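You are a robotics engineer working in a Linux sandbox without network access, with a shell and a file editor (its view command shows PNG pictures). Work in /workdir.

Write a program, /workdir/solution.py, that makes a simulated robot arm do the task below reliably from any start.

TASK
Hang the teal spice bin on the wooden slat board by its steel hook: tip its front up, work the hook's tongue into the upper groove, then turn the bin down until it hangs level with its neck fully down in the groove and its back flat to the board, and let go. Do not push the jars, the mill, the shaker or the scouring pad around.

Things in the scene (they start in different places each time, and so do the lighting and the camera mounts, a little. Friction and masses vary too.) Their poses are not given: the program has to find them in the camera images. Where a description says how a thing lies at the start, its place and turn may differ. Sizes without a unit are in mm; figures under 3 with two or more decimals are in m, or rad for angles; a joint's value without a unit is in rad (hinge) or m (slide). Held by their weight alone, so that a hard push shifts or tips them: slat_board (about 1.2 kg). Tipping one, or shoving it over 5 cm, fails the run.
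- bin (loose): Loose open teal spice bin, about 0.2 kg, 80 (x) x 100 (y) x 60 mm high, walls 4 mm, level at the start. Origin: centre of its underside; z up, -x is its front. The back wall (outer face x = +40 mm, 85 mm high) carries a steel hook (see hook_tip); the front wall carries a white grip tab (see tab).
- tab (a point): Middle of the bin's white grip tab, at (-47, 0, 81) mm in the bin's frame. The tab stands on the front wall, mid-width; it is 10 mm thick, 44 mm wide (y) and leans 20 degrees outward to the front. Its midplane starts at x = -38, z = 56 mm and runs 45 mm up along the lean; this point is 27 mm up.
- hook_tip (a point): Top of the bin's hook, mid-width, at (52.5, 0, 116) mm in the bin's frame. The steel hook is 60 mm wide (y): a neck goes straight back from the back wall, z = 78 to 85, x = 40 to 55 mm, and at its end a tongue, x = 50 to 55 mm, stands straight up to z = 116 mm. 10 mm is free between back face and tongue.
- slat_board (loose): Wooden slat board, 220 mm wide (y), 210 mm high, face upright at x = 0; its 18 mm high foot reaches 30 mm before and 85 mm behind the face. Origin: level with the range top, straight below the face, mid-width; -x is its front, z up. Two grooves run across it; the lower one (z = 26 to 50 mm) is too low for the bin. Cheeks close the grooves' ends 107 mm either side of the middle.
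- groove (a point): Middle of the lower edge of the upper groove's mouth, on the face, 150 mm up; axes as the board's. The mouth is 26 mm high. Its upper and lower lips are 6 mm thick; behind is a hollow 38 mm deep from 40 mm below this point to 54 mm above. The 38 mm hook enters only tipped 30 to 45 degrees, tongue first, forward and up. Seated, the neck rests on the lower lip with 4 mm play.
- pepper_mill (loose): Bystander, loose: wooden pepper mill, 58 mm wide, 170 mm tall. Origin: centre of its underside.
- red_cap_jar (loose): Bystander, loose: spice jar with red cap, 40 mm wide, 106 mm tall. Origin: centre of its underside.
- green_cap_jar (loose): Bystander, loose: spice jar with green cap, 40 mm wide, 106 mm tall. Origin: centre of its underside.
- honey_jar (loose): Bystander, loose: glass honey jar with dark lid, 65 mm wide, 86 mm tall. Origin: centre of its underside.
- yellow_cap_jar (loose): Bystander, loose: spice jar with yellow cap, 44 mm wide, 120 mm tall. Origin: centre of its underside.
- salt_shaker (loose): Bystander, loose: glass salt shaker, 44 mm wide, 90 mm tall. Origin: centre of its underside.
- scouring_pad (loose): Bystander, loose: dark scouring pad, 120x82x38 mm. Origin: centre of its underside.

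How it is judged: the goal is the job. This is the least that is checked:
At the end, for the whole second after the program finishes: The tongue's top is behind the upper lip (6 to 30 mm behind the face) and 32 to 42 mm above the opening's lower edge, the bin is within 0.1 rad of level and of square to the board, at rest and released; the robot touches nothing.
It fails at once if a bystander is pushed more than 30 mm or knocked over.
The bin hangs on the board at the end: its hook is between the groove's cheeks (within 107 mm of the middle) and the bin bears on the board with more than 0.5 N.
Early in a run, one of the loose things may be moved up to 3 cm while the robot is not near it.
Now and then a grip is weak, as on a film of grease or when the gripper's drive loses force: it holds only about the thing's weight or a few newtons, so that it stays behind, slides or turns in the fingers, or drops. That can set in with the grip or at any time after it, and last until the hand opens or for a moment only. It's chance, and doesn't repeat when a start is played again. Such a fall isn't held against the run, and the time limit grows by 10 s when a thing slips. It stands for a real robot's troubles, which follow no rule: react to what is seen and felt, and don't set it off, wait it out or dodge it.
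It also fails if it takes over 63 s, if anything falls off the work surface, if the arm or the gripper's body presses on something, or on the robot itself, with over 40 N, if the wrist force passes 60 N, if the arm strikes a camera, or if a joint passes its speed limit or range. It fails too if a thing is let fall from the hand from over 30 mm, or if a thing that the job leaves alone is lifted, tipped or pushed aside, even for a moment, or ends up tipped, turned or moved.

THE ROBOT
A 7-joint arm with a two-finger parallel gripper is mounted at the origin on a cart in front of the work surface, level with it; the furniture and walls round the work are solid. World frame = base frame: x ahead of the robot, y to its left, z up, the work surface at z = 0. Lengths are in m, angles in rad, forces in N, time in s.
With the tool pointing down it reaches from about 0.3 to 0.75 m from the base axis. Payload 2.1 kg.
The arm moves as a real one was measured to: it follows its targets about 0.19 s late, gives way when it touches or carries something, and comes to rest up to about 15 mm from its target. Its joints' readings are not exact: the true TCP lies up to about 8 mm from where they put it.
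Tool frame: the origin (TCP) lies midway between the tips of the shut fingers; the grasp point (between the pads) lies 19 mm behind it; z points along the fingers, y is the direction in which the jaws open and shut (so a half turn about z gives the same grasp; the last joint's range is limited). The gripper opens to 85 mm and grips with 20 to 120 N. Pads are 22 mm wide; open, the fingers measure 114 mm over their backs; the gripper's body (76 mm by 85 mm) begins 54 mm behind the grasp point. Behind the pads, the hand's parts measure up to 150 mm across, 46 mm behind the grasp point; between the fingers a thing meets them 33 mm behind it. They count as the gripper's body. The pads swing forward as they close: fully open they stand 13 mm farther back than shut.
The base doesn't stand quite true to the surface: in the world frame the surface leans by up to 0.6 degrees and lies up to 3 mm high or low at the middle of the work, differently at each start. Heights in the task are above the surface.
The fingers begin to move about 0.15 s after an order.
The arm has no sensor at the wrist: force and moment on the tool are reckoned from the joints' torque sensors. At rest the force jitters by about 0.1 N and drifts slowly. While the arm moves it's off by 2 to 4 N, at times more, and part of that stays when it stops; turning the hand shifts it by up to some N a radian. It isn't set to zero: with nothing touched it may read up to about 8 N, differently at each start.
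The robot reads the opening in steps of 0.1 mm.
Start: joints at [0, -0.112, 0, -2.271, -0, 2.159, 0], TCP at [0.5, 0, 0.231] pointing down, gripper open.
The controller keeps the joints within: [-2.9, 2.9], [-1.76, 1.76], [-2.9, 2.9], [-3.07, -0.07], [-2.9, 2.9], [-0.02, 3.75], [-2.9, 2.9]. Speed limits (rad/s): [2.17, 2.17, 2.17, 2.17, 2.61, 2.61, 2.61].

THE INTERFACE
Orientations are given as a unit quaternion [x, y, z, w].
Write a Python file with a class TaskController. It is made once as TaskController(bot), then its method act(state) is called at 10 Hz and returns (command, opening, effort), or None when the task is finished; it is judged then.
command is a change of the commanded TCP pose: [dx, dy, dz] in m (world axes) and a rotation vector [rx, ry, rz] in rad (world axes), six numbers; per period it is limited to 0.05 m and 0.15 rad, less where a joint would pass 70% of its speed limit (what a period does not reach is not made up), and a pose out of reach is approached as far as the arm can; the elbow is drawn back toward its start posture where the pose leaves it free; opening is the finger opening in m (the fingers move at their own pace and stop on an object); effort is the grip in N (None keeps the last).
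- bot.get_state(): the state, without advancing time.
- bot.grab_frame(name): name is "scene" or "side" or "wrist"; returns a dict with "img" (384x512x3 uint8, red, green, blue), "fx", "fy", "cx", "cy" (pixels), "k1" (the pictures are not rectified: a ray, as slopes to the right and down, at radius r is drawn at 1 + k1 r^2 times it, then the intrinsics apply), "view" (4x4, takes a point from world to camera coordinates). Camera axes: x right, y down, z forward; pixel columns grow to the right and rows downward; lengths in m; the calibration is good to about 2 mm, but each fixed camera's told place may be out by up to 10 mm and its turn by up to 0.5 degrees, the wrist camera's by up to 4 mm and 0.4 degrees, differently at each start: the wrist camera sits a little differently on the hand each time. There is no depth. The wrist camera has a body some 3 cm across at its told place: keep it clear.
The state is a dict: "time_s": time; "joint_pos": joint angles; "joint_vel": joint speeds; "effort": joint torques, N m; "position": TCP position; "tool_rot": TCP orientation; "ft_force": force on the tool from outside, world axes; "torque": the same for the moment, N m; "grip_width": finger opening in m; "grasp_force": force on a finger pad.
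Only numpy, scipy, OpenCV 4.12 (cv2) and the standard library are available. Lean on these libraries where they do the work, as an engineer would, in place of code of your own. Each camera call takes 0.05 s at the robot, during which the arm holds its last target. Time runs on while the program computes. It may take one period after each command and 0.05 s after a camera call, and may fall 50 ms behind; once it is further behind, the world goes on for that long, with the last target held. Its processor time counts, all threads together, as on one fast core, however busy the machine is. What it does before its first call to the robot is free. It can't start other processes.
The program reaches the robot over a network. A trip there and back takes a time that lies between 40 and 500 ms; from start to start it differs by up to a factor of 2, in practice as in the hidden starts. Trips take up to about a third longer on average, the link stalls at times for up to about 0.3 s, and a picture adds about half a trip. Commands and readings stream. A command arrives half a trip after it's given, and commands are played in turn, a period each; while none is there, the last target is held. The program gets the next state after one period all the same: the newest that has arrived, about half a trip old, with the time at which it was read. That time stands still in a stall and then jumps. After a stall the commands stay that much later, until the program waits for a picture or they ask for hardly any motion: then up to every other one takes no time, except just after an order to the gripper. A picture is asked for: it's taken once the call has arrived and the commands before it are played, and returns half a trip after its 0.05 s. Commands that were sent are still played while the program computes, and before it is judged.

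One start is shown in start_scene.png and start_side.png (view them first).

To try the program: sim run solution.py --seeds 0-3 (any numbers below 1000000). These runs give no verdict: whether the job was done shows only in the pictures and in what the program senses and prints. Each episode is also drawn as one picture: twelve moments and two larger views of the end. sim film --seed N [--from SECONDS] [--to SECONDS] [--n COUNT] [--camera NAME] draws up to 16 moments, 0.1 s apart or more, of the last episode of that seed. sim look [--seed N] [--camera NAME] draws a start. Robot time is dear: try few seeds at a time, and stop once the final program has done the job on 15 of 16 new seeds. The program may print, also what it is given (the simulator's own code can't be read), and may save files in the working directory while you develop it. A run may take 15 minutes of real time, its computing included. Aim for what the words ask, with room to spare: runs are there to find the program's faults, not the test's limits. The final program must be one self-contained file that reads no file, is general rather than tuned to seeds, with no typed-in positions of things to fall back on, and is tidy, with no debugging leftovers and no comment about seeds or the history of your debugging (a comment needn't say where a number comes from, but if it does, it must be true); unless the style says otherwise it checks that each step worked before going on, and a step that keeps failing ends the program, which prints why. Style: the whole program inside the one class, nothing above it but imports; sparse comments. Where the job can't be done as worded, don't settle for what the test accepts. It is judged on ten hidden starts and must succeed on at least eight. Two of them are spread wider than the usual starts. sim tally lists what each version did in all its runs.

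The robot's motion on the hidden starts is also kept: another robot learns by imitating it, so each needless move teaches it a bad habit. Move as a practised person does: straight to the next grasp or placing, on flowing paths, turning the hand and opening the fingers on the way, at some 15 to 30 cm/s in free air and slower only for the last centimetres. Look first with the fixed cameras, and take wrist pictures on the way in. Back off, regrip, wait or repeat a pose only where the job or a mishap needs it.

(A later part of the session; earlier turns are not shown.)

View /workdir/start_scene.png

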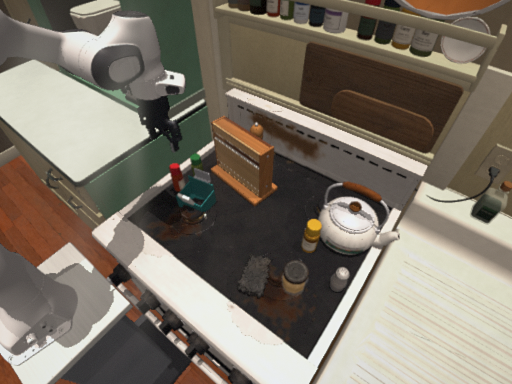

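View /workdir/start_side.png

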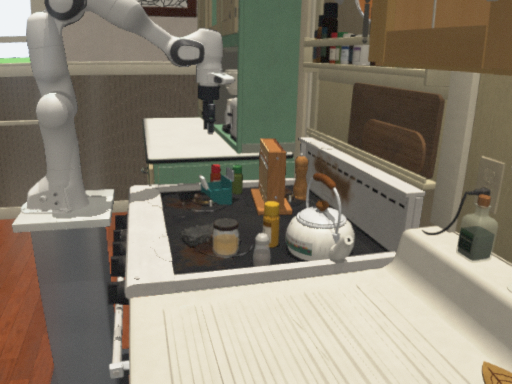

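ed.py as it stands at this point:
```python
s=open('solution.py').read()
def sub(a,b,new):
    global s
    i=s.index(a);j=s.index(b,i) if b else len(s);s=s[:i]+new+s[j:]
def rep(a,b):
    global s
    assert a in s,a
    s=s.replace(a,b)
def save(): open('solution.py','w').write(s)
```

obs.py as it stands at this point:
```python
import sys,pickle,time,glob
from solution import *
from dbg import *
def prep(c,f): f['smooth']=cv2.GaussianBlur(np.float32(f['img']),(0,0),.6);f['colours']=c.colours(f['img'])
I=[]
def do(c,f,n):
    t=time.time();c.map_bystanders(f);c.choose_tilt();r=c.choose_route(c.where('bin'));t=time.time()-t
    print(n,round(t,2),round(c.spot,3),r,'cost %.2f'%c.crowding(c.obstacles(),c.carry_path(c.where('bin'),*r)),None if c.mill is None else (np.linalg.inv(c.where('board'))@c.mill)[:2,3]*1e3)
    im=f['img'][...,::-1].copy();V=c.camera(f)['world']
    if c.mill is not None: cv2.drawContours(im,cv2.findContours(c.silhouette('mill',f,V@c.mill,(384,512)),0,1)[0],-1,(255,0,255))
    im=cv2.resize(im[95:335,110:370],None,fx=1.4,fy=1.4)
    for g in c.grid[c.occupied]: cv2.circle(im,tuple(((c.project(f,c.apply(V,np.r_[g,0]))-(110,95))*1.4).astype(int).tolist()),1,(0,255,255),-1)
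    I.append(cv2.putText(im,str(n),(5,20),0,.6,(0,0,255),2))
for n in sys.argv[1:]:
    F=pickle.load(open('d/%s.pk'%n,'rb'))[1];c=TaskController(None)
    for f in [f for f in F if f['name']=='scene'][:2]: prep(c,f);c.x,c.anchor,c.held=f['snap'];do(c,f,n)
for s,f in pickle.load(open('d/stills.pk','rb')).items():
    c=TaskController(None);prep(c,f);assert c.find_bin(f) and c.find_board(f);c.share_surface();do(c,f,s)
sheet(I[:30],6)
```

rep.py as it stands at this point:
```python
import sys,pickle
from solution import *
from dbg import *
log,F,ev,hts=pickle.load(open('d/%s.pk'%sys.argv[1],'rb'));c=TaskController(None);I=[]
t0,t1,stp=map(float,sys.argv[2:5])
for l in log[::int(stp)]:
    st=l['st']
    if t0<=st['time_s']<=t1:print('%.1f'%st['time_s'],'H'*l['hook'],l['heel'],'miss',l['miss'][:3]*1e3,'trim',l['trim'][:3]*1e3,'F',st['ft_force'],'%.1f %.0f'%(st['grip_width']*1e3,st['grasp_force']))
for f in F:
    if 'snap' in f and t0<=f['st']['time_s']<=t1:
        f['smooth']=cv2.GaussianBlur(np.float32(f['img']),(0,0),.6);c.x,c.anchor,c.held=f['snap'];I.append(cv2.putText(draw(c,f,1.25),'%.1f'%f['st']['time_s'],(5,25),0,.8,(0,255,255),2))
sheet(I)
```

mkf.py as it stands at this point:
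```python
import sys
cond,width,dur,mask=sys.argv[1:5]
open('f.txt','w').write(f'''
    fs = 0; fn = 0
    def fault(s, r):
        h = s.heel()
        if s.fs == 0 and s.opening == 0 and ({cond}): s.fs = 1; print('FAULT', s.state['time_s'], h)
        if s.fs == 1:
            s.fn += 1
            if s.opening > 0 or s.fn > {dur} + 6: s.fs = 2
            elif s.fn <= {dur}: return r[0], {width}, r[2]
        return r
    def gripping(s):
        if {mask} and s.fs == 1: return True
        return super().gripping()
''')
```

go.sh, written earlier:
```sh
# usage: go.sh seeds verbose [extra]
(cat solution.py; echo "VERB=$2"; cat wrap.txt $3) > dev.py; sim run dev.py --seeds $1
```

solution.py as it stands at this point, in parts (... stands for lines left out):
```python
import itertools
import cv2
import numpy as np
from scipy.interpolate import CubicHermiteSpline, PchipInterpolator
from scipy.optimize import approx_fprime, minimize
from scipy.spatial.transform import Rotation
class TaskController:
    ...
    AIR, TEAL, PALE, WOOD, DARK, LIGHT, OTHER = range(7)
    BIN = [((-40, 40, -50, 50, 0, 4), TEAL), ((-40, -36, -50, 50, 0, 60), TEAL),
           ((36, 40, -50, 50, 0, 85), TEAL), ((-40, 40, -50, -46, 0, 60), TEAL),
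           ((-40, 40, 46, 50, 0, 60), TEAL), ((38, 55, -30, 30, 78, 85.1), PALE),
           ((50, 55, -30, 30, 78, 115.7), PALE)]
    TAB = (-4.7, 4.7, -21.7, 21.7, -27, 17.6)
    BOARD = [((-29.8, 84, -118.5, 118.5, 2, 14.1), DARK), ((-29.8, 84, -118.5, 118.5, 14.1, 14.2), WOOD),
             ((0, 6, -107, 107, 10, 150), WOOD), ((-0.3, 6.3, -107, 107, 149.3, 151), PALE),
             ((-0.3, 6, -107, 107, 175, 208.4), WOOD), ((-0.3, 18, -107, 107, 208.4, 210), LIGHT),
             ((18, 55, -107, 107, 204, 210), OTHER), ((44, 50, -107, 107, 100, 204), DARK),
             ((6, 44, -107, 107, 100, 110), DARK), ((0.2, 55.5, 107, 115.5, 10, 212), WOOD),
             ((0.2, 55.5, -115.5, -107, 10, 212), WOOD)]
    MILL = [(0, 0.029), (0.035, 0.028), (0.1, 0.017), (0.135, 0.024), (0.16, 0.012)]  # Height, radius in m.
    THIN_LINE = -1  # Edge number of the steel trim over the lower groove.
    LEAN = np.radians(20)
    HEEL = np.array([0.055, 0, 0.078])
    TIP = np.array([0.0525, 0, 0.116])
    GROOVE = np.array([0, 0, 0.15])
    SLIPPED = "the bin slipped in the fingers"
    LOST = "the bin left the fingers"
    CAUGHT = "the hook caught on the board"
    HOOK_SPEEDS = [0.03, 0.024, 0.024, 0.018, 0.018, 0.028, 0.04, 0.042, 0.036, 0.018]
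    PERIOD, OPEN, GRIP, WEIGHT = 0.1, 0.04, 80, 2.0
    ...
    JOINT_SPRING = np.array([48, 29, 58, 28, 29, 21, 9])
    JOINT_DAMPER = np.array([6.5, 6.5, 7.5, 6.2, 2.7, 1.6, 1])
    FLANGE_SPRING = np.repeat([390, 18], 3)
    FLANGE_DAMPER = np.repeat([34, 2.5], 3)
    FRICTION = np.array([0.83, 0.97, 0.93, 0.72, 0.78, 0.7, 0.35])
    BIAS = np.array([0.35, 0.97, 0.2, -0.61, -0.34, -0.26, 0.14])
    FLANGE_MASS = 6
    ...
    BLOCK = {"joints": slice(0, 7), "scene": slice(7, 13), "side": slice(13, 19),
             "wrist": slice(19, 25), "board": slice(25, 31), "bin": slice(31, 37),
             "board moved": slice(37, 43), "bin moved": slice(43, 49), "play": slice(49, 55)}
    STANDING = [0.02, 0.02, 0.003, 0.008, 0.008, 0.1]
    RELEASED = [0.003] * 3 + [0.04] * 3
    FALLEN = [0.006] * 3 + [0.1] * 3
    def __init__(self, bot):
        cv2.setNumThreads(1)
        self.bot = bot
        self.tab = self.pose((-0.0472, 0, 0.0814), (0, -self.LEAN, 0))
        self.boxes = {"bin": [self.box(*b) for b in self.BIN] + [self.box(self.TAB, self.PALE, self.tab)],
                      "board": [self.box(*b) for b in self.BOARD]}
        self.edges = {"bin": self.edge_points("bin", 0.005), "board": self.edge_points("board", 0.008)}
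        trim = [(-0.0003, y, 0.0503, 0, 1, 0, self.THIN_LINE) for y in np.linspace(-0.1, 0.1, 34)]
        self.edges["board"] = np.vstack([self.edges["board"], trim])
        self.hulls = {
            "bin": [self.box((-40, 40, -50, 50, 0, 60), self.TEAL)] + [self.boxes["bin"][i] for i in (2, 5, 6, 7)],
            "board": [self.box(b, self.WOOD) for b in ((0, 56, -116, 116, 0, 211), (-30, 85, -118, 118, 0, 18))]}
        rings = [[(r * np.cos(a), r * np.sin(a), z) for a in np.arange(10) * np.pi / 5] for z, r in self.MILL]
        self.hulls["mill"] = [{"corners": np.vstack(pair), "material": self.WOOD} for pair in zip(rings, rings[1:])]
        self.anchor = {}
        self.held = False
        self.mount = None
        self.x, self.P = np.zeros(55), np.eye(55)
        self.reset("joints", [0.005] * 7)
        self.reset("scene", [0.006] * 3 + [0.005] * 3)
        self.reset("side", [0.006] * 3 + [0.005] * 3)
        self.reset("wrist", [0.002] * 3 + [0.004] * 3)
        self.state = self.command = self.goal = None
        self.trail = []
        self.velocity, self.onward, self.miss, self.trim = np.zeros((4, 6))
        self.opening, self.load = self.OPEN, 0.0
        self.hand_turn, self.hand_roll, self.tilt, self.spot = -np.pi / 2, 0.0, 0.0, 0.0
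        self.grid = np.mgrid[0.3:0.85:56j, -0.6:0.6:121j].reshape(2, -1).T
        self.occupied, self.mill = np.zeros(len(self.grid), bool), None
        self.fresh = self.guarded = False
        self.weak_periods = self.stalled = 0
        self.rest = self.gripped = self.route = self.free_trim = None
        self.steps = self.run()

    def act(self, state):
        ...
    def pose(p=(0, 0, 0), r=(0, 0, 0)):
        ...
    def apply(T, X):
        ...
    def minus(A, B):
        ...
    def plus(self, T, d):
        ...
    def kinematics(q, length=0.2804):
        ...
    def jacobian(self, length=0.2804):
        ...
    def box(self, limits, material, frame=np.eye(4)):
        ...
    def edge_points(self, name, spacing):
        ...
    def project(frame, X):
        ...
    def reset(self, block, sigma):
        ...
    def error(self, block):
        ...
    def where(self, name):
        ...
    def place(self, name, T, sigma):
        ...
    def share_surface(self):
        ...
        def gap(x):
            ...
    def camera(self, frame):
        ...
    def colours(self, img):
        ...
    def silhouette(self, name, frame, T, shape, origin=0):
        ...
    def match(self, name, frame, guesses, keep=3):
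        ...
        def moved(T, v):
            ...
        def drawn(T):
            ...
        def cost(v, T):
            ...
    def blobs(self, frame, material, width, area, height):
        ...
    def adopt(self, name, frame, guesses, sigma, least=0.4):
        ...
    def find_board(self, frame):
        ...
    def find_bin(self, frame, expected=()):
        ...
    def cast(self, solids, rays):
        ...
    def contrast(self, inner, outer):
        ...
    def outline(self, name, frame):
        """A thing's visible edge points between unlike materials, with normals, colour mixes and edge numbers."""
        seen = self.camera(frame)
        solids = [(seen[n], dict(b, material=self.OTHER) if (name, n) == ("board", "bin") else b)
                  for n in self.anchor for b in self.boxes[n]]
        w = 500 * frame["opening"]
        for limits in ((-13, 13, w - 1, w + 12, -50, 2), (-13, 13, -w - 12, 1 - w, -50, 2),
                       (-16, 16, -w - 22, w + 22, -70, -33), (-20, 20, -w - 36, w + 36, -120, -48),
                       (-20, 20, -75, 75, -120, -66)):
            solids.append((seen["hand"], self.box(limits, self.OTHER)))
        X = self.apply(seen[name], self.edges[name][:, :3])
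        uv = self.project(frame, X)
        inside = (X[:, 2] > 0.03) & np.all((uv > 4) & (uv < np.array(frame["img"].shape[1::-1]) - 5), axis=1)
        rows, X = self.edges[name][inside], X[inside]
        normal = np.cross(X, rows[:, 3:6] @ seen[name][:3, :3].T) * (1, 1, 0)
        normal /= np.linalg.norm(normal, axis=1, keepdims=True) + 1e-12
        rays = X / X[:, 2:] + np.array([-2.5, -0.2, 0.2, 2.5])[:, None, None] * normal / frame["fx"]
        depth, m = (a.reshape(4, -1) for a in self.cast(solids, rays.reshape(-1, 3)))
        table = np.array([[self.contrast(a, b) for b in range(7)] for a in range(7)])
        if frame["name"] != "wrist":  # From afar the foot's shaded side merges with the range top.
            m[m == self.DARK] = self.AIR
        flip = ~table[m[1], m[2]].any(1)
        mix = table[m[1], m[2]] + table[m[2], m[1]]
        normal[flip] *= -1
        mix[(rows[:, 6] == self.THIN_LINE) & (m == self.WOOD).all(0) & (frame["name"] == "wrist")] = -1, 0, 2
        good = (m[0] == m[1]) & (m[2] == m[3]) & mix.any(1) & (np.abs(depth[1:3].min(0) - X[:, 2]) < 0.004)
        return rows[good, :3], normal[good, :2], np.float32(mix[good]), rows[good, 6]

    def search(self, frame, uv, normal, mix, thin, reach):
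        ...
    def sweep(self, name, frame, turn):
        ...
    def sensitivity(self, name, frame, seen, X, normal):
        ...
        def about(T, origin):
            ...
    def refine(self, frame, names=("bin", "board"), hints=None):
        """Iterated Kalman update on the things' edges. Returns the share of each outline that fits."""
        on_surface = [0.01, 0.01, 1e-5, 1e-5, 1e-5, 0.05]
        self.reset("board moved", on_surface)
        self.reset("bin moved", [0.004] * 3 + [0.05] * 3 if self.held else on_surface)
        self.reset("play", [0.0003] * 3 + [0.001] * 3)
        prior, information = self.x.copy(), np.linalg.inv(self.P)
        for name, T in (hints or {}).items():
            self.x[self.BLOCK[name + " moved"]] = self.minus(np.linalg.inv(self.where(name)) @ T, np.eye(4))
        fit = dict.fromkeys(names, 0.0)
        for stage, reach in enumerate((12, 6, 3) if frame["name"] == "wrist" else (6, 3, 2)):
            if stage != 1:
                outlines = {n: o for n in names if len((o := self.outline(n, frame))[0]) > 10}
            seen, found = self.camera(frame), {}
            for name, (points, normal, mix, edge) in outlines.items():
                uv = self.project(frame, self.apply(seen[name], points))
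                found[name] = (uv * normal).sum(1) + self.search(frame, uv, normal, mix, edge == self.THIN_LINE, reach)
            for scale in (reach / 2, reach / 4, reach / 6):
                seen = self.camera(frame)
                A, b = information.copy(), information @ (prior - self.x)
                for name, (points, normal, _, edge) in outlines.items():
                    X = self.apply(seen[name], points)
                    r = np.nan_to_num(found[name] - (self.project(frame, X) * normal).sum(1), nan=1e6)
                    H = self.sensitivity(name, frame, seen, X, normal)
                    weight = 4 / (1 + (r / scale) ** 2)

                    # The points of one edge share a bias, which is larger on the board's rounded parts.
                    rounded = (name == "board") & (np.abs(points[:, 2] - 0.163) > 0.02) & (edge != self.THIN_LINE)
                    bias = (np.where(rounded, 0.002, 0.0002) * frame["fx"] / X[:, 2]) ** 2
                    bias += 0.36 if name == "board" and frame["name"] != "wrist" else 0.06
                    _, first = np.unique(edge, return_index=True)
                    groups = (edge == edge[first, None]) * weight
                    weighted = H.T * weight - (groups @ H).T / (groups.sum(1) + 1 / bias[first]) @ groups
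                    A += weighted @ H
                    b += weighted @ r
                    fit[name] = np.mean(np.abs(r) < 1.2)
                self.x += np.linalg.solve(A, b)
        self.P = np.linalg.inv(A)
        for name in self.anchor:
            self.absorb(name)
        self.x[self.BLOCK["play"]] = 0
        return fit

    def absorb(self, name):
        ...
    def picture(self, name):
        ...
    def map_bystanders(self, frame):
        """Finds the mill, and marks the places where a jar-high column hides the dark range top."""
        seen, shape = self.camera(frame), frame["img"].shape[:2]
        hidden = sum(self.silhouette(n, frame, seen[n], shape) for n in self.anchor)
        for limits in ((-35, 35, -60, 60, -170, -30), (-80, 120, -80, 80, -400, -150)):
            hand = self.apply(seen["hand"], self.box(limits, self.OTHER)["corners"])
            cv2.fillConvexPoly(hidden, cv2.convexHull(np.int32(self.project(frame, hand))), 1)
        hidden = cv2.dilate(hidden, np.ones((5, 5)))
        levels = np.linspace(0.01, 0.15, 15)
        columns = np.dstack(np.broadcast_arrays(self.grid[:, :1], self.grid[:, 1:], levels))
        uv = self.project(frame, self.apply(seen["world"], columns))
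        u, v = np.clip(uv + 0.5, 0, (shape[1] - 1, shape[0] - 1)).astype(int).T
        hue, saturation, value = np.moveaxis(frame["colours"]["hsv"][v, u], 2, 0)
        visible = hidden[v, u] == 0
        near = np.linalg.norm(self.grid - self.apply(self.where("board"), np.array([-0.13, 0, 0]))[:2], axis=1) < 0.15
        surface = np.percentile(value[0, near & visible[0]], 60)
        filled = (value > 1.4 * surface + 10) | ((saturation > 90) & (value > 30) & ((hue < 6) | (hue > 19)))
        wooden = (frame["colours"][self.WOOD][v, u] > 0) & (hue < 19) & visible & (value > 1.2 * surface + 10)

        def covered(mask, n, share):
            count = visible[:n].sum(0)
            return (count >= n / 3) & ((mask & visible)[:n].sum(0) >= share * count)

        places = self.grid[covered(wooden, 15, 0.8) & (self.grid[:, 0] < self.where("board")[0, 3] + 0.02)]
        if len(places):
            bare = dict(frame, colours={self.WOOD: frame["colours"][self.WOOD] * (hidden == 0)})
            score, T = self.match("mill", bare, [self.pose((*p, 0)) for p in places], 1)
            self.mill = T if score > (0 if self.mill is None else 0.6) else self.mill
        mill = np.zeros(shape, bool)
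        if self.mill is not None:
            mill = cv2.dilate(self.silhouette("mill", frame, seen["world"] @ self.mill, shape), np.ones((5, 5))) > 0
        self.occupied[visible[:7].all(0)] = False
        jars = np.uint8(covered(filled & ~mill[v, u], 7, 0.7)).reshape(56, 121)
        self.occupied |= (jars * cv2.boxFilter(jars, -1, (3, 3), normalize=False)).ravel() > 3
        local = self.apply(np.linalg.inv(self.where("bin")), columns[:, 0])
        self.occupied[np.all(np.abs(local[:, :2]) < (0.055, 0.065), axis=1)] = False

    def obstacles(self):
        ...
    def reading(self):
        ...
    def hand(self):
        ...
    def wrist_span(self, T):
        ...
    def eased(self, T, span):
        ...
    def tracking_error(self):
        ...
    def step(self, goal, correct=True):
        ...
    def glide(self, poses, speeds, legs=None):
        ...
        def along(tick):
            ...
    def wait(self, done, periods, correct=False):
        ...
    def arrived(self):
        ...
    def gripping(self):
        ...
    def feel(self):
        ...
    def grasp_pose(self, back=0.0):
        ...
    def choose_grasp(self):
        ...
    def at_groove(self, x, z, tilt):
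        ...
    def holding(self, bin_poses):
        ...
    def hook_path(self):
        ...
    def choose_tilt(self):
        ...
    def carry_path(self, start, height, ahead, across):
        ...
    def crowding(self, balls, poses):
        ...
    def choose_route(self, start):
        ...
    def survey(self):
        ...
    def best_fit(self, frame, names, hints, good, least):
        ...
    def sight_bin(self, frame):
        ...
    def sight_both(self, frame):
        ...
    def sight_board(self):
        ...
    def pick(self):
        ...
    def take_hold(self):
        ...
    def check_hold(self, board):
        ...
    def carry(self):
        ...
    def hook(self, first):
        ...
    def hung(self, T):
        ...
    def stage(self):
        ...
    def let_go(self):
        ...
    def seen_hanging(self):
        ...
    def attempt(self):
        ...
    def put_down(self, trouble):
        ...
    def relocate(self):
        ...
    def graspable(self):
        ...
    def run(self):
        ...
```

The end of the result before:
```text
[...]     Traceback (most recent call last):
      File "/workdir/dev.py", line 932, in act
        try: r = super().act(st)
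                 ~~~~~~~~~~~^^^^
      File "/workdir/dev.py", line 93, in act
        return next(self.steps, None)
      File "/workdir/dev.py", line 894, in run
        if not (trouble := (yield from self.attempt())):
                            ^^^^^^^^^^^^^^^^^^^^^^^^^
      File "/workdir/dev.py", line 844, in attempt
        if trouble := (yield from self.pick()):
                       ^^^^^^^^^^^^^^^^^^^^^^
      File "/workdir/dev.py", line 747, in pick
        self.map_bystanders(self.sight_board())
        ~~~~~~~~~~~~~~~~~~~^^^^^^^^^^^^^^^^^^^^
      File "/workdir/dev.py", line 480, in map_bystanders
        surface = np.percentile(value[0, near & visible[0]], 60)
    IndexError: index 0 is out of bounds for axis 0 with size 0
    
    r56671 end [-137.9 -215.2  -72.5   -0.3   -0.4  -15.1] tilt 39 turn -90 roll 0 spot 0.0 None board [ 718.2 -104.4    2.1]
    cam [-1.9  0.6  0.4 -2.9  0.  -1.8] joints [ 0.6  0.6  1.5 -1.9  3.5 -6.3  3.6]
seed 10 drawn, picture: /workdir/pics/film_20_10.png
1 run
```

```bash
cd /workdir && export OMP_NUM_THREADS=1 && python3 - <<'E'
from ed import *
sub("        near = np.linalg.norm(self.grid","        def covered","""        if self.shade is None:
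            distance = np.linalg.norm(columns[:, 0] - self.apply(self.where("board"), np.array([-0.13, 0, 0])), axis=1)
            self.shade = np.percentile(value[0, np.argsort(distance + ~visible[0])[:450]], 60)
        filled = (value > 1.4 * self.shade + 10) | ((saturation > 90) & (value > 30) & ((hue < 6) | (hue > 19)))
        wooden = (frame["colours"][self.WOOD][v, u] > 0) & (hue < 19) & (value > 1.2 * self.shade + 10)

""")
rep("self.occupied, self.mill = np.zeros(len(self.grid), bool), None","self.occupied = np.zeros(len(self.grid), bool)\n        self.mill = self.shade = None")
save()
E
python3 obs.py r56671 r56733 r56353 r56626 | grep -v '0.0 (0.1, 0.3, 0.3)'; sh go.sh 10 1 f.txt
```

```text
r56671 0.06 -0.011 (0.1, 0.3, 0.3) cost 0.00 [-87.7 100.2]
r56671 0.05 -0.011 (0.1, 0.3, 0.3) cost 0.00 [-72.9  98.8]
4 0.04 -0.069 (0.2, 0, 0) cost 0.54 [-108.1   15.6]
10 0.05 -0.011 (0.1, 0.3, 0.3) cost 0.00 [-86.2 102. ]
32 0.04 -0.011 (0.1, 0.2, 0.9) cost 0.01 [-48.9 212.7]
33 0.05 -0.069 (0.1, 0.3, 0.3) cost 0.00 [-56.8 179.3]
seed 10: ran (26.21 s, 0.82 s of it while the program computed)
  peaks (forces smoothed over 0.04 s; joint_speed as a share of its limit): {'wrist_N': 3.64, 'joint_speed': 0.63}
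  printed:
    0.2 scene {'bin': 1.0} heel [0. 0. 0. 0. 0. 0.] 
    0.2 scene {'bin': 1.0} heel [0. 0. 0. 0. 0. 0.] 
    0.2 scene {'board': 0.7} heel [-155.2 -206.4  -70.8   -0.2   -0.1  -15.5] 
    0.2 scene {'board': 0.71} heel [-155.2 -205.8  -71.5   -0.3   -0.3  -15.7] 
    0.5 wrist {'bin': 0.99} heel [-154.8 -205.4  -71.8   -0.1   -0.5  -15.4] 
    3.0 wrist {'bin': 0.95} heel [-154.3 -205.2  -72.1   -0.2   -0.5  -15.5] 
    3.7 wrist {'bin': 0.98} heel [-154.4 -205.2  -72.    -0.2   -0.5  -15.5] 
    5.1 scene {'board': 0.78} heel [-138.  -215.2  -72.5   -0.3   -0.4  -15.1] 
    5.5 wrist {'bin': 0.97} heel [-138.9 -215.2  -72.    -0.3   -0.6  -15.3] 
    6.2 wrist {'bin': 0.95} heel [-134.3 -217.3  -48.1   -0.6   -0.7  -15.1] slip [-0.  0.  0.  0. -0. -0.]
    FAULT 6.7667 [-118.3 -173.    -4.7   -0.2   -0.3  -11.8]
    At 7.3 s the bin slipped in the fingers.
    7.5 wrist {'bin': 0.13} heel [-72.7 -41.   31.3  -1.7   7.2  -5.9] slip [  1.  -10.9 -12.4  -8.    3.    3.6]
    7.5 wrist {'bin': 0.29} heel [-78.2 -39.3  22.7  -5.   -1.5  -6.9] slip [-2.3  4.1  8.2  0.8  6.4  3.4]
    7.5 wrist {'bin': 0.07} heel [-86.7 -34.4  26.3  -5.6  -9.4  -7. ] slip [-6.6 14.9 15.2  8.6  6.9  3.4]
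    7.5 wrist {'bin': 0.14} heel [-95.3 -23.9  28.2  -4.4  -6.2   0.9] slip [-3.2 21.2  4.   5.4  3.1 -3.7]
    10.2 wrist {'bin': 0.13} heel [-75.  -10.9 -71.    2.5  -0.4   9.1] 
    10.2 wrist {'bin': 0.17} heel [-72.4  -9.4 -74.8   2.2   2.7  10.2] 
    10.2 wrist {'bin': 0.28} heel [ 12.6 -12.9   6.1   1.7  -4.6   1.1] 
    10.2 wrist {'bin': 0.3} heel [ 11.3 -13.7   7.7   1.4  -4.8   0.9] 
    10.2 wrist {'bin': 0.0} heel [-138.1 -214.9  -72.5   -0.3   -0.4  -15.1] 
    10.2 wrist {'bin': 0.0} heel [-138.1 -214.9  -72.5   -0.3   -0.4  -15.1] 
    10.4 scene {'board': 0.7} heel [-73.8  -8.9 -71.1  -0.1  -0.4  -0.2] 
    10.4 scene {'bin': 0.22} heel [-60.5  -4.5 -79.5   1.9   9.6   0.9] 
    10.4 scene {'bin': 0.19} heel [-58.1  -3.7 -83.8   3.2  13.7   1.8] 
    10.4 scene {'bin': 0.23} heel [ 9.5 -7.4  7.2  1.2  0.9 -2.6] 
    10.4 scene {'bin': 0.31} heel [ 7.8 -7.5 10.2 -2.8  3.3 -2.6] 
    10.4 scene {'bin': 0.02} heel [-136.1 -226.5  -75.2    1.2    0.2  -16.2] 
    10.4 scene {'bin': 0.03} heel [-135.6 -227.9  -76.4    2.4    0.7  -16.2] 
    10.4 scene {'bin': 0.99} heel [-68.5 -75.3 -76.8  -0.5   0.3  -9.3] 
    10.4 scene {'bin': 0.99} heel [-68.  -74.9 -77.5  -0.5   0.3  -9.3] 
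    11.2 wrist {'bin': 0.98} heel [-69.4 -76.3 -75.7   0.3   0.1  -9.1] 
    11.9 wrist {'bin': 0.91} heel [-69.7 -76.5 -75.3   0.3   0.   -9.1] 
    13.7 scene {'board': 0.71} heel [-69.3 -76.  -75.6   0.3   0.   -9.2] 
    14.1 wrist {'bin': 0.95} heel [-69.4 -75.2 -74.3   0.1  -0.2  -9.2] slip [-0.8 -0.1  0.7  0.   0.  -0. ]
    14.7 wrist {'bin': 0.95} heel [-67.7 -75.1 -50.7   0.   -0.3  -9.2] slip [-0.  0. -0.  0.  0.  0.]
    15.6 wrist {'bin': 0.98, 'board': 0.59} heel [-67.6  -9.5  33.5  -0.5  -0.    0.3] slip [-0.1  0.  -0.4  0.   0.2  0. ]
    15.6 wrist {'bin': 0.98, 'board': 0.59} heel [-67.6  -9.5  33.4  -0.4  -0.    0.3] slip [-0.1  0.  -0.4  0.   0.2  0. ]
    15.6 wrist {'bin': 0.98, 'board': 0.59} heel [-67.6  -9.5  33.5  -0.5  -0.    0.2] slip [-0.1  0.  -0.4  0.   0.2  0. ]
    17.5 wrist {'bin': 0.99, 'board': 1.0} heel [-35.4 -11.6 -24.3   0.   43.8   0.3] slip [ 0.1 -0.  -1.5  0.1  0.3  0. ]
    23.3 wrist {'bin': 0.97, 'board': 0.57} heel [ 12.5 -13.5  -0.1  -0.2  -0.5  -0. ] slip [-0.3  0.  -2.1  0.1  0.3  0. ]
    23.3 wrist {'bin': 0.97, 'board': 0.66} heel [ 12.6 -13.6  -0.2  -0.2  -0.5  -0. ] slip [-0.3  0.  -2.1  0.1  0.3  0. ]
    23.3 wrist {'bin': 0.96, 'board': 0.57} heel [ 12.5 -13.5  -0.1  -0.2  -0.5  -0. ] slip [-0.3  0.  -2.1  0.1  0.3  0. ]
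    24.8 wrist {'bin': 1.0, 'board': 0.71} heel [ 12.2 -15.   -0.3  -0.3  -2.5  -0.2] 
    24.8 wrist {'bin': 1.0, 'board': 0.6} heel [ 12.2 -16.2  -0.2  -0.2  -2.6  -0.1] 
    24.8 wrist {'bin': 1.0, 'board': 0.71} heel [ 12.3 -15.   -0.3  -0.3  -2.5  -0.2] 
    The bin hangs on the board.
    r56671 end [ 12.2 -15.   -0.3  -0.3  -2.5  -0.2] tilt 43 turn -90 roll 0 spot -0.011 (0.1, 0.3, 0.3) board [718.8 -98.9   1.2]
      strain 8.1 Fx -1.4 seat [ 13.7 -12.2   2.6  -0.2  -0.6   0. ] pics 19
    cam [-1.9  0.3  1.8 -1.4 -1.3 -1.2] joints [ 1.1 -0.4  0.5 -5.6  4.7 -7.9  2.7]
seed 10 drawn, picture: /workdir/pics/film_21_10.png
1 run
```

```bash
cd /workdir && export OMP_NUM_THREADS=1; python3 rep.py r56671 6.5 10.3 1 | head -40; python3 rep.py r56671 5 26 1000 >/dev/null; sim film --seed 10 --from 6.6 --to 10.2 --n 16 --camera side
```

View /workdir/t.png

```text
6.6  [-133.3 -207.2  -30.1   -0.4   -0.5  -14.3] miss [1.2 6.7 6.7] trim [ 0.2 -0.5 -2.1] F [ 2.1  1.1 -1.4] 9.0 79
6.7  [-126.8 -193.8  -20.9   -0.3   -0.3  -13.3] miss [ 0.3  7.8 10.7] trim [ 0.3 -0.3 -1.9] F [ 2.2  1.4 -1.6] 9.0 79
6.8  [-118.3 -173.    -4.7   -0.2   -0.3  -11.8] miss [-2.4  3.6  5.8] trim [ 0.2 -0.2 -1.8] F [ 2.8  2.3 -0.7] 9.0 78
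6.9  [-113.4 -156.3    7.    -0.2   -0.3  -10.6] miss [-1.7  2.   1.1] trim [ 0.1 -0.2 -1.7] F [ 2.6  3.2 -0. ] 9.0 78
6.9  [-111.  -145.3   11.9   -0.1   -0.3   -9.8] miss [1.4 5.9 0.1] trim [ 0.2 -0.  -1.7] F [ 2.4  2.4 -0.2] 9.0 78
7.1  [-105.8 -126.1   14.5   -0.1   -0.3   -8.4] miss [2.2 5.6 0.9] trim [ 0.2  0.1 -1.7] F [ 2.   1.4 -1.3] 9.6 35
7.2  [ -99.1 -105.2   16.2   -0.1   -0.3   -6.9] miss [1.8 5.3 2.3] trim [ 0.3  0.2 -1.6] F [2.7 2.2 0.6] 11.5 0
7.3  [-76.7 -31.8  30.   -0.2  -0.8  -1.5] miss [1.8 5.3 2.3] trim [ 0.3  0.2 -1.6] F [2.7 2.2 2.3] 11.5 0
7.7  [-71.6 -21.3  33.7  -0.2  -0.9  -0.7] miss [ -5.6 -10.7  -9.4] trim [ 0.2  0.1 -1.8] F [1.5 3.  1. ] 11.5 0
7.8  [-71.4 -21.3  34.1  -0.2  -0.9  -0.7] miss [ -3.6  -3.9 -12.7] trim [ 0.1 -0.  -1.9] F [1.4 2.7 0.8] 11.5 0
7.9  [-71.9 -20.7  31.   -0.2  -0.7  -0.6] miss [ -2.6  -3.3 -10.5] trim [-0.  -0.2 -2. ] F [0.9 2.1 3.6] 11.5 0
8.0  [-72.9 -18.6  18.5  -0.1  -0.3  -0.4] miss [ -0.9   2.4 -15.1] trim [-0.1 -0.  -2.3] F [3.1 3.  5.7] 11.5 0
8.1  [-75.6 -14.8  -5.5   0.   -0.2  -0.1] miss [  0.9   2.5 -11.2] trim [-0.   0.1 -2.5] F [2.5 3.5 3.1] 11.5 0
8.2  [-77.2 -12.3 -28.9   0.1  -0.2   0. ] miss [ 1.7  1.  -3.8] trim [ 0.1  0.2 -2.8] F [3.  4.4 2.5] 11.5 0
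8.3  [-76.5 -11.2 -44.    0.   -0.3   0. ] miss [ 1.1 -0.1 -1.2] trim [ 0.2  0.2 -2.9] F [3.2 3.9 2.7] 11.5 0
8.4  [-76.5  -9.7 -54.6  -0.   -0.4   0.1] miss [ 1.1 -1.5 -3.1] trim [ 0.2  0.2 -2.9] F [3.6 3.6 3.7] 11.5 0
8.5  [-76.5  -8.7 -64.4  -0.1  -0.3   0.1] miss [ 1.2 -2.6 -3.1] trim [ 0.2  0.2 -2.9] F [2.6 4.8 3.2] 11.5 0
8.6  [-74.7  -9.6 -70.7  -0.1  -0.4   0. ] miss [-0.5 -1.8 -0.7] trim [ 0.2  0.2 -2.9] F [2.2 4.2 2.9] 11.5 0
8.7  [-74.7  -9.6 -70.7  -0.1  -0.4   0. ] miss [-2.5 -1.3  0.5] trim [ 0.2  0.2 -2.9] F [1.6 4.1 3.7] 11.5 0
8.8  [-74.7  -9.6 -70.7  -0.1  -0.4   0. ] miss [-2.6 -1.3  0.3] trim [ 0.2  0.2 -2.9] F [1.2 3.9 3.7] 11.5 0
8.9  [-74.7  -9.6 -70.7  -0.1  -0.4   0. ] miss [-2.5 -1.3  0.3] trim [ 0.2  0.2 -2.9] F [1.  3.8 3.6] 12.1 0
9.0  [-74.7  -9.6 -70.7  -0.1  -0.4   0. ] miss [-2.6 -1.3  0.3] trim [-0.1  0.  -2.9] F [1.1 3.8 3.6] 24.7 0
9.1  [-74.7  -9.6 -70.7  -0.1  -0.4   0. ] miss [-2.6 -1.3  0.3] trim [-0.3 -0.1 -2.9] F [1.3 3.7 3.8] 38.5 0
9.2  [-74.7  -9.6 -70.7  -0.1  -0.4   0. ] miss [-2.5 -1.3  0.3] trim [-0.5 -0.2 -2.8] F [1.3 3.6 3.5] 40.0 0
9.3  [-74.7  -9.6 -70.7  -0.1  -0.4   0. ] miss [-3.6 -1.3  3.3] trim [-0.7 -0.3 -2.7] F [1.6 3.5 2.8] 40.0 0
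9.4  [-74.7  -9.6 -70.7  -0.1  -0.4   0. ] miss [-4.9 -1.   9.1] trim [-0.9 -0.3 -2.5] F [3.  3.4 0.1] 40.0 0
9.5  [-74.7  -9.6 -70.7  -0.1  -0.4   0. ] miss [-6.2  0.1 11.7] trim [-1.1 -0.3 -2.2] F [ 3.8  3.6 -1.1] 40.0 0
9.6  [-74.7  -9.6 -70.7  -0.1  -0.4   0. ] miss [-6.7  0.6 10.7] trim [-1.5 -0.3 -1.9] F [ 3.3  3.8 -1. ] 40.0 0
9.7  [-74.7  -9.6 -70.7  -0.1  -0.4   0. ] miss [-5.5  0.4  6.4] trim [-2.  -0.2 -1.3] F [2.6 3.8 1.1] 40.0 0
9.8  [-74.7  -9.6 -70.7  -0.1  -0.4   0. ] miss [-3.7  0.2  3. ] trim [-2.  -0.2 -1.3] F [2.6 3.7 1.4] 40.0 0
9.9  [-68.  -74.9 -77.5  -0.5   0.3  -9.3] miss [-3.7  0.2  3. ] trim [-2.  -0.2 -1.3] F [1.3 4.2 1.9] 40.0 0
picture: /workdir/pics/part_1_10.png
```

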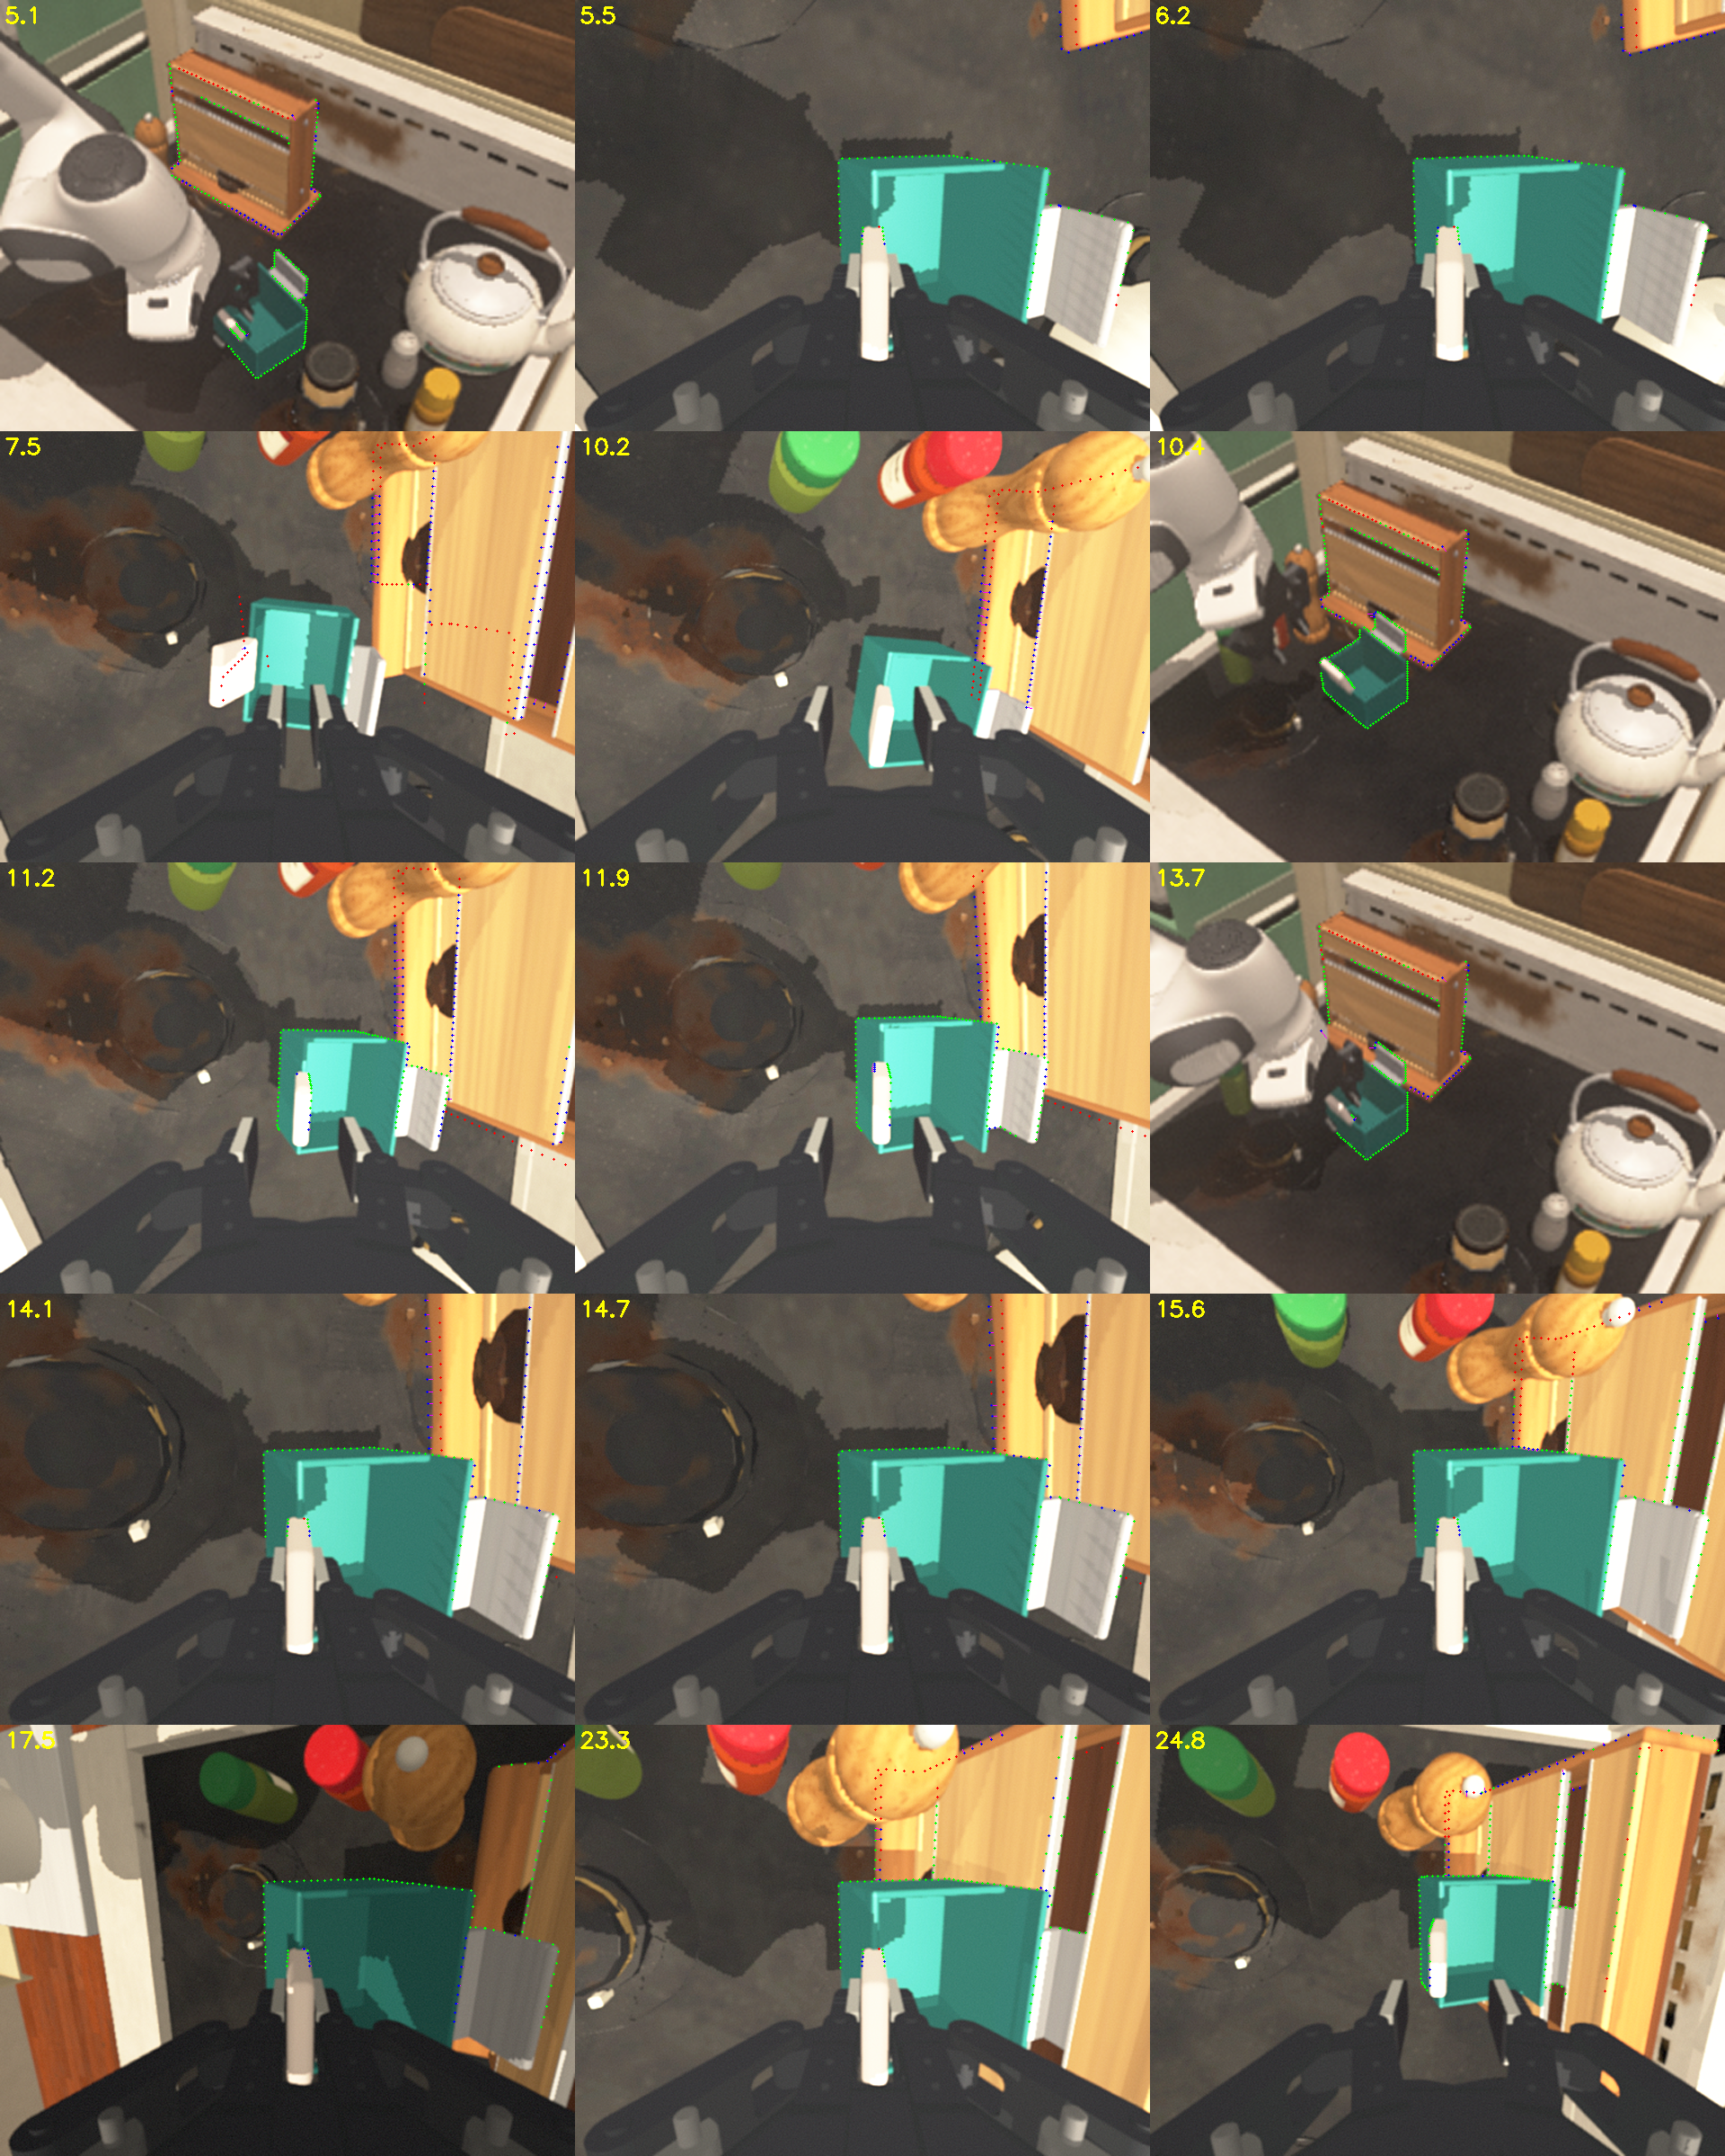

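```bash
cd /workdir && export OMP_NUM_THREADS=1 && cat replay.py; python3 - <<'E'
from ed import *
rep("fit[name] = np.mean(np.abs(r) < 1.2)","fit[name] = np.mean(np.abs(r) < np.maximum(1.2, np.sqrt(bias)))")
rep("""            solids.append((seen["hand"], self.box(limits, self.OTHER)))
""","""            solids.append((seen["hand"], self.box(limits, self.OTHER)))
        if self.mill is not None:
            solids.append((seen["world"] @ self.mill, self.box((-26, 26, -26, 26, 0, 160), self.OTHER)))
""")
save()
E
python3 mkf.py "s.held and h[4]>25" 0.0125 3 1; sh go.sh 20 1 f.txt
```

```text
import sys,pickle,glob
from solution import *
from dbg import *
def heel(c,f):
    s=c.camera(f);B=np.linalg.inv(s['board'])@s['bin'];return np.r_[((c.apply(B,c.HEEL)-c.GROOVE)*1e3)[[0,2]],np.degrees(c.minus(B,np.eye(4))[4])]
def replay(n,acc=None,side=True,fs=1,board_early=False):
    log,F,ev,hts=pickle.load(open(n,'rb'));c=TaskController(None)
    for f in F:
        f['smooth']=cv2.GaussianBlur(np.float32(f['img']),(0,0),.6);f['colours']=c.colours(f['img'])
        if f['name']=='wrist': f['fx']*=fs;f['fy']*=fs
    W=[f for f in F if f['name']=='wrist'];Hd=[f for f in W if f['snap'][2]]
    if len(Hd)<4 or len(W)>len(Hd)+4: return
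    def use(f): c.picture=lambda n:f
    c.find_bin(F[0]);c.find_board(F[0]);c.share_surface()
    for f in W[:3]: c.sight_bin(f)
    use([f for f in F if f['name']=='scene'][1]);c.sight_board();c.rest=c.where('bin');c.hand_turn,c.hand_roll=[l for l in log if l['held']][0].get('grasp',(-np.pi/2,0));c.state=[l for l in log if l['held']][0]['st'];c.take_hold();pl=[]
    [c.refine(f,['bin']) for f in Hd[:-3]]
    for f in Hd[-3:-1]+[f for f in F if f['name']=='side' and side and f['snap'][2]]:
        c.refine(f);pl.append(c.lastplay if hasattr(c,'lastplay') else np.zeros(6))
        if acc is not None: resid(c,f,acc)
    a=heel(c,Hd[-1]);t=heel(c,Hd[-2]);c.refine(Hd[-1]);b=heel(c,Hd[-1])
    if acc is not None: resid(c,Hd[-1],acc)
    c.state=Hd[-1]['st'];c.place("bin", c.hand() @ c.where("bin"), [0.003] * 3 + [0.04] * 3);c.held=False;c.refine(W[-1])
    if acc is not None: resid(c,W[-1],acc)
    return t,a,b,heel(c,W[-1]),c.x[:7]*1e3,np.abs(pl).max(0)*1e3
if __name__=='__main__':
    acc={}
    for kw in [dict(acc=acc)]+[eval(a) for a in sys.argv[1:]]:
        print({k:v for k,v in kw.items() if k!='acc'})
        for n in sorted(glob.glob('d/r*.pk')):
            r=replay(n,**kw)
            if r: print(n,*r)
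    show(acc,20)
seed 20: ran (26.13 s, 0.79 s of it while the program computed)
  peaks (forces smoothed over 0.04 s; joint_speed as a share of its limit): {'wrist_N': 4.28, 'joint_speed': 0.68}
  printed:
    0.1 scene {'bin': 1.0} heel [0. 0. 0. 0. 0. 0.] 
    0.1 scene {'bin': 1.0} heel [0. 0. 0. 0. 0. 0.] 
    0.1 scene {'board': 0.66} heel [ -63.3 -182.8  -72.5   -0.2   -0.1   15. ] 
    0.1 scene {'board': 0.66} heel [ -62.1 -182.3  -73.6   -0.1   -0.1   15.1] 
    0.4 wrist {'bin': 0.98} heel [ -63.  -182.9  -72.6   -0.    -0.4   15.1] 
    2.5 wrist {'bin': 0.96} heel [ -62.  -182.3  -73.7   -0.1   -0.3   15.1] 
    3.0 wrist {'bin': 0.91} heel [ -62.  -182.3  -73.6   -0.1   -0.3   15.1] 
    4.4 scene {'board': 0.35} heel [ -61.3 -182.3  -74.1   -0.    -0.3   15.4] 
    4.8 wrist {'bin': 0.94} heel [ -61.2 -181.6  -72.7   -0.1   -1.    15. ] 
    5.4 wrist {'bin': 0.95} heel [ -59.4 -181.9  -51.    -0.4   -0.3   15.4] slip [-0. -0.  0.  0.  0. -0.]
    7.0 wrist {'bin': 1.0, 'board': 0.67} heel [-70.1  -1.3  28.7  -0.7   0.6  -0.7] slip [ 0.5  0.  -0.2 -0.   0.3 -0. ]
    7.0 wrist {'bin': 1.0, 'board': 0.63} heel [-44.3   1.5  11.2  -0.6   0.2  -0.8] slip [ 0.3 -0.   1.4  0.1  0.3 -0. ]
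    7.0 wrist {'bin': 1.0, 'board': 0.88} heel [-69.7  -6.2  28.3  -0.1   0.6   0.2] slip [ 0.8 -0.1 -0.2 -0.   0.2 -0. ]
    FAULT 8.025 [-50.2   0.7   2.4   0.7  29.1   0.7]
    8.8 wrist {'bin': 0.26, 'board': 1.0} heel [-37.5  -0.4 -19.9   0.8  40.2   0.3] slip [ 0.2 -0.4  7.   3.3 -0.5 -0.7]
    8.8 wrist {'bin': 0.26} heel [-38.1  -1.6 -19.5   0.3  39.9   0.1] slip [ 0.2 -0.3  6.8  3.3 -0.1 -0.4]
    8.8 wrist {'bin': 0.15} heel [-38.3  -0.  -22.9  -5.9  41.9  -3.3] slip [-11.1  -2.8   7.1   1.3   5.9   3.2]
    8.8 wrist {'bin': 0.18} heel [-47.3  -5.  -22.   -5.8  33.7  -3.5] slip [-5.6  9.7 23.9  9.5  5.9  3.3]
    8.8 wrist {'bin': 0.16} heel [-47.4  -5.8 -24.3  -6.8  35.2  -4.2] slip [-6.7  8.2 23.5  8.   6.8  4. ]
    At 8.8 s the bin slipped in the fingers.
    9.0 wrist {'bin': 0.18} heel [-40.   -1.4 -10.2  -5.6  37.4  -3. ] slip [-8.3  3.8  4.7  5.5  5.4  2.9]
    9.0 wrist {'bin': 0.18} heel [-39.7  -1.5 -12.5  -5.6  37.8  -2.9] slip [-8.   2.4  5.9  5.   5.4  2.7]
    9.0 wrist {'bin': 0.21} heel [-48.4  -4.2 -34.4  -5.4  41.5  -3.8] slip [-6.8 -0.3 23.1  1.3  5.2  3.7]
    9.0 wrist {'bin': 0.16} heel [-48.7   1.2 -29.1  -5.5  38.7  -3.9] slip [-12.1   3.7  23.1   4.1   5.3   3.7]
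    10.8 wrist {'bin': 0.13} heel [-43.3   2.1 -16.3   0.4  46.4   2.9] 
    10.8 wrist {'bin': 0.13} heel [-44.6   7.8 -20.1   1.5  48.2   3.5] 
    10.8 wrist {'bin': 0.18} heel [-0.2  6.7 14.4  1.8 -1.9  0.9] 
    10.8 wrist {'bin': 0.12} heel [-7.3  5.8 23.6 -3.  -1.1 -2.1] 
    10.8 wrist {'bin': 0.0} heel [ -62.2 -188.4  -72.9    0.    -0.4   16. ] 
    10.8 wrist {'bin': 0.0} heel [ -62.2 -188.4  -72.9    0.    -0.4   16. ] 
    11.0 scene {'board': 0.64} heel [-40.5  -2.1 -14.8  -0.2  42.9  -0.2] 
    11.0 scene {'bin': 0.23} heel [-26.9   9.3  10.   -0.7  29.4   3.5] 
    11.0 scene {'bin': 0.13} heel [-25.4  10.2   7.2  -2.7  30.    2.5] 
    11.0 scene {'bin': 0.4} heel [ 19.9  19.   20.6  -6.  -22.3  -4. ] 
    11.0 scene {'bin': 0.46} heel [ 29.2  12.9  18.5  -3.2 -16.4  -2.9] 
    11.0 scene {'bin': 0.02} heel [ -61.6 -193.6  -73.5    2.4   -0.5   15.5] 
    11.0 scene {'bin': 0.02} heel [ -55.3 -207.6  -76.3    7.7    1.7   12.3] 
    11.0 scene {'bin': 0.5} heel [-214.4   38.8  -78.    21.7    1.7 -171.3] 
    11.0 scene {'bin': 0.49} heel [-215.6   29.2  -75.6   21.1   10.6 -167.5] 
    11.0 scene {'bin': 0.92} heel [-109.7   57.3  -71.2    1.1   -1.1    8.7] 
    11.0 scene {'bin': 0.93} heel [-109.1   57.8  -72.     1.2   -1.1    8.8] 
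    11.9 wrist {'bin': 0.87} heel [-109.3   57.1  -71.9    0.4   -1.2    7.8] 
    12.4 wrist {'bin': 0.83} heel [-109.1   57.2  -72.4    0.3   -1.2    7.7] 
    13.9 scene {'board': 0.59} heel [-108.7   57.6  -72.4    0.4   -1.1    7.8] 
    14.3 wrist {'bin': 0.88} heel [-109.7   57.6  -70.8    0.    -1.9    7.4] slip [-4.4 -0.1  2.1  0.6 11.6  0.1]
    14.9 wrist {'bin': 0.96} heel [-106.2   53.9  -49.3   -0.4   -0.8    7.7] slip [-0.1  0.  -0.4 -0.2  0.1  0. ]
    15.8 wrist {'bin': 0.96, 'board': 0.88} heel [-62.7   0.7  36.3  -0.2  -0.5  -0.3] slip [-0.3  0.  -0.6 -0.3  0.2  0. ]
    17.6 wrist {'bin': 0.98, 'board': 1.0} heel [-39.7  -3.1 -22.2   0.2  43.7  -0.1] slip [-0.1 -0.1 -1.1 -0.3  0.1 -0. ]
    23.3 wrist {'bin': 0.97, 'board': 0.9} heel [13.6 -1.   0.5 -0.2 -0.1 -0.1] slip [-0.2 -0.  -1.2 -0.3  0.1 -0. ]
    24.7 wrist {'bin': 0.99, 'board': 0.73} heel [11.  -1.4  1.1 -0.8 -2.5 -0.5] 
    24.7 wrist {'bin': 0.99, 'board': 0.73} heel [11.  -1.4  1.1 -0.9 -2.5 -0.5] 
    24.7 wrist {'bin': 0.99, 'board': 0.73} heel [11.  -1.4  1.1 -0.8 -2.5 -0.5] 
    The bin hangs on the board.
    r56617 end [11.  -1.4  1.1 -0.8 -2.5 -0.5] tilt 43 turn -90 roll 12 spot 0.0 (0.1, 0.2, 0.9) board [667.6 -99.2   0.8]
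      strain 6.4 Fx -1.2 seat [13.7 -0.3  1.6 -0.1 -0.  -0.1] pics 21
    cam [ 0.4 -0.7 -0.9 -1.5 -2.   0.7] joints [ -1.8  -2.6  -0.3  -4.5   5.8 -14.6  -4.8]
seed 20 drawn, picture: /workdir/pics/film_22_20.png
1 run
```

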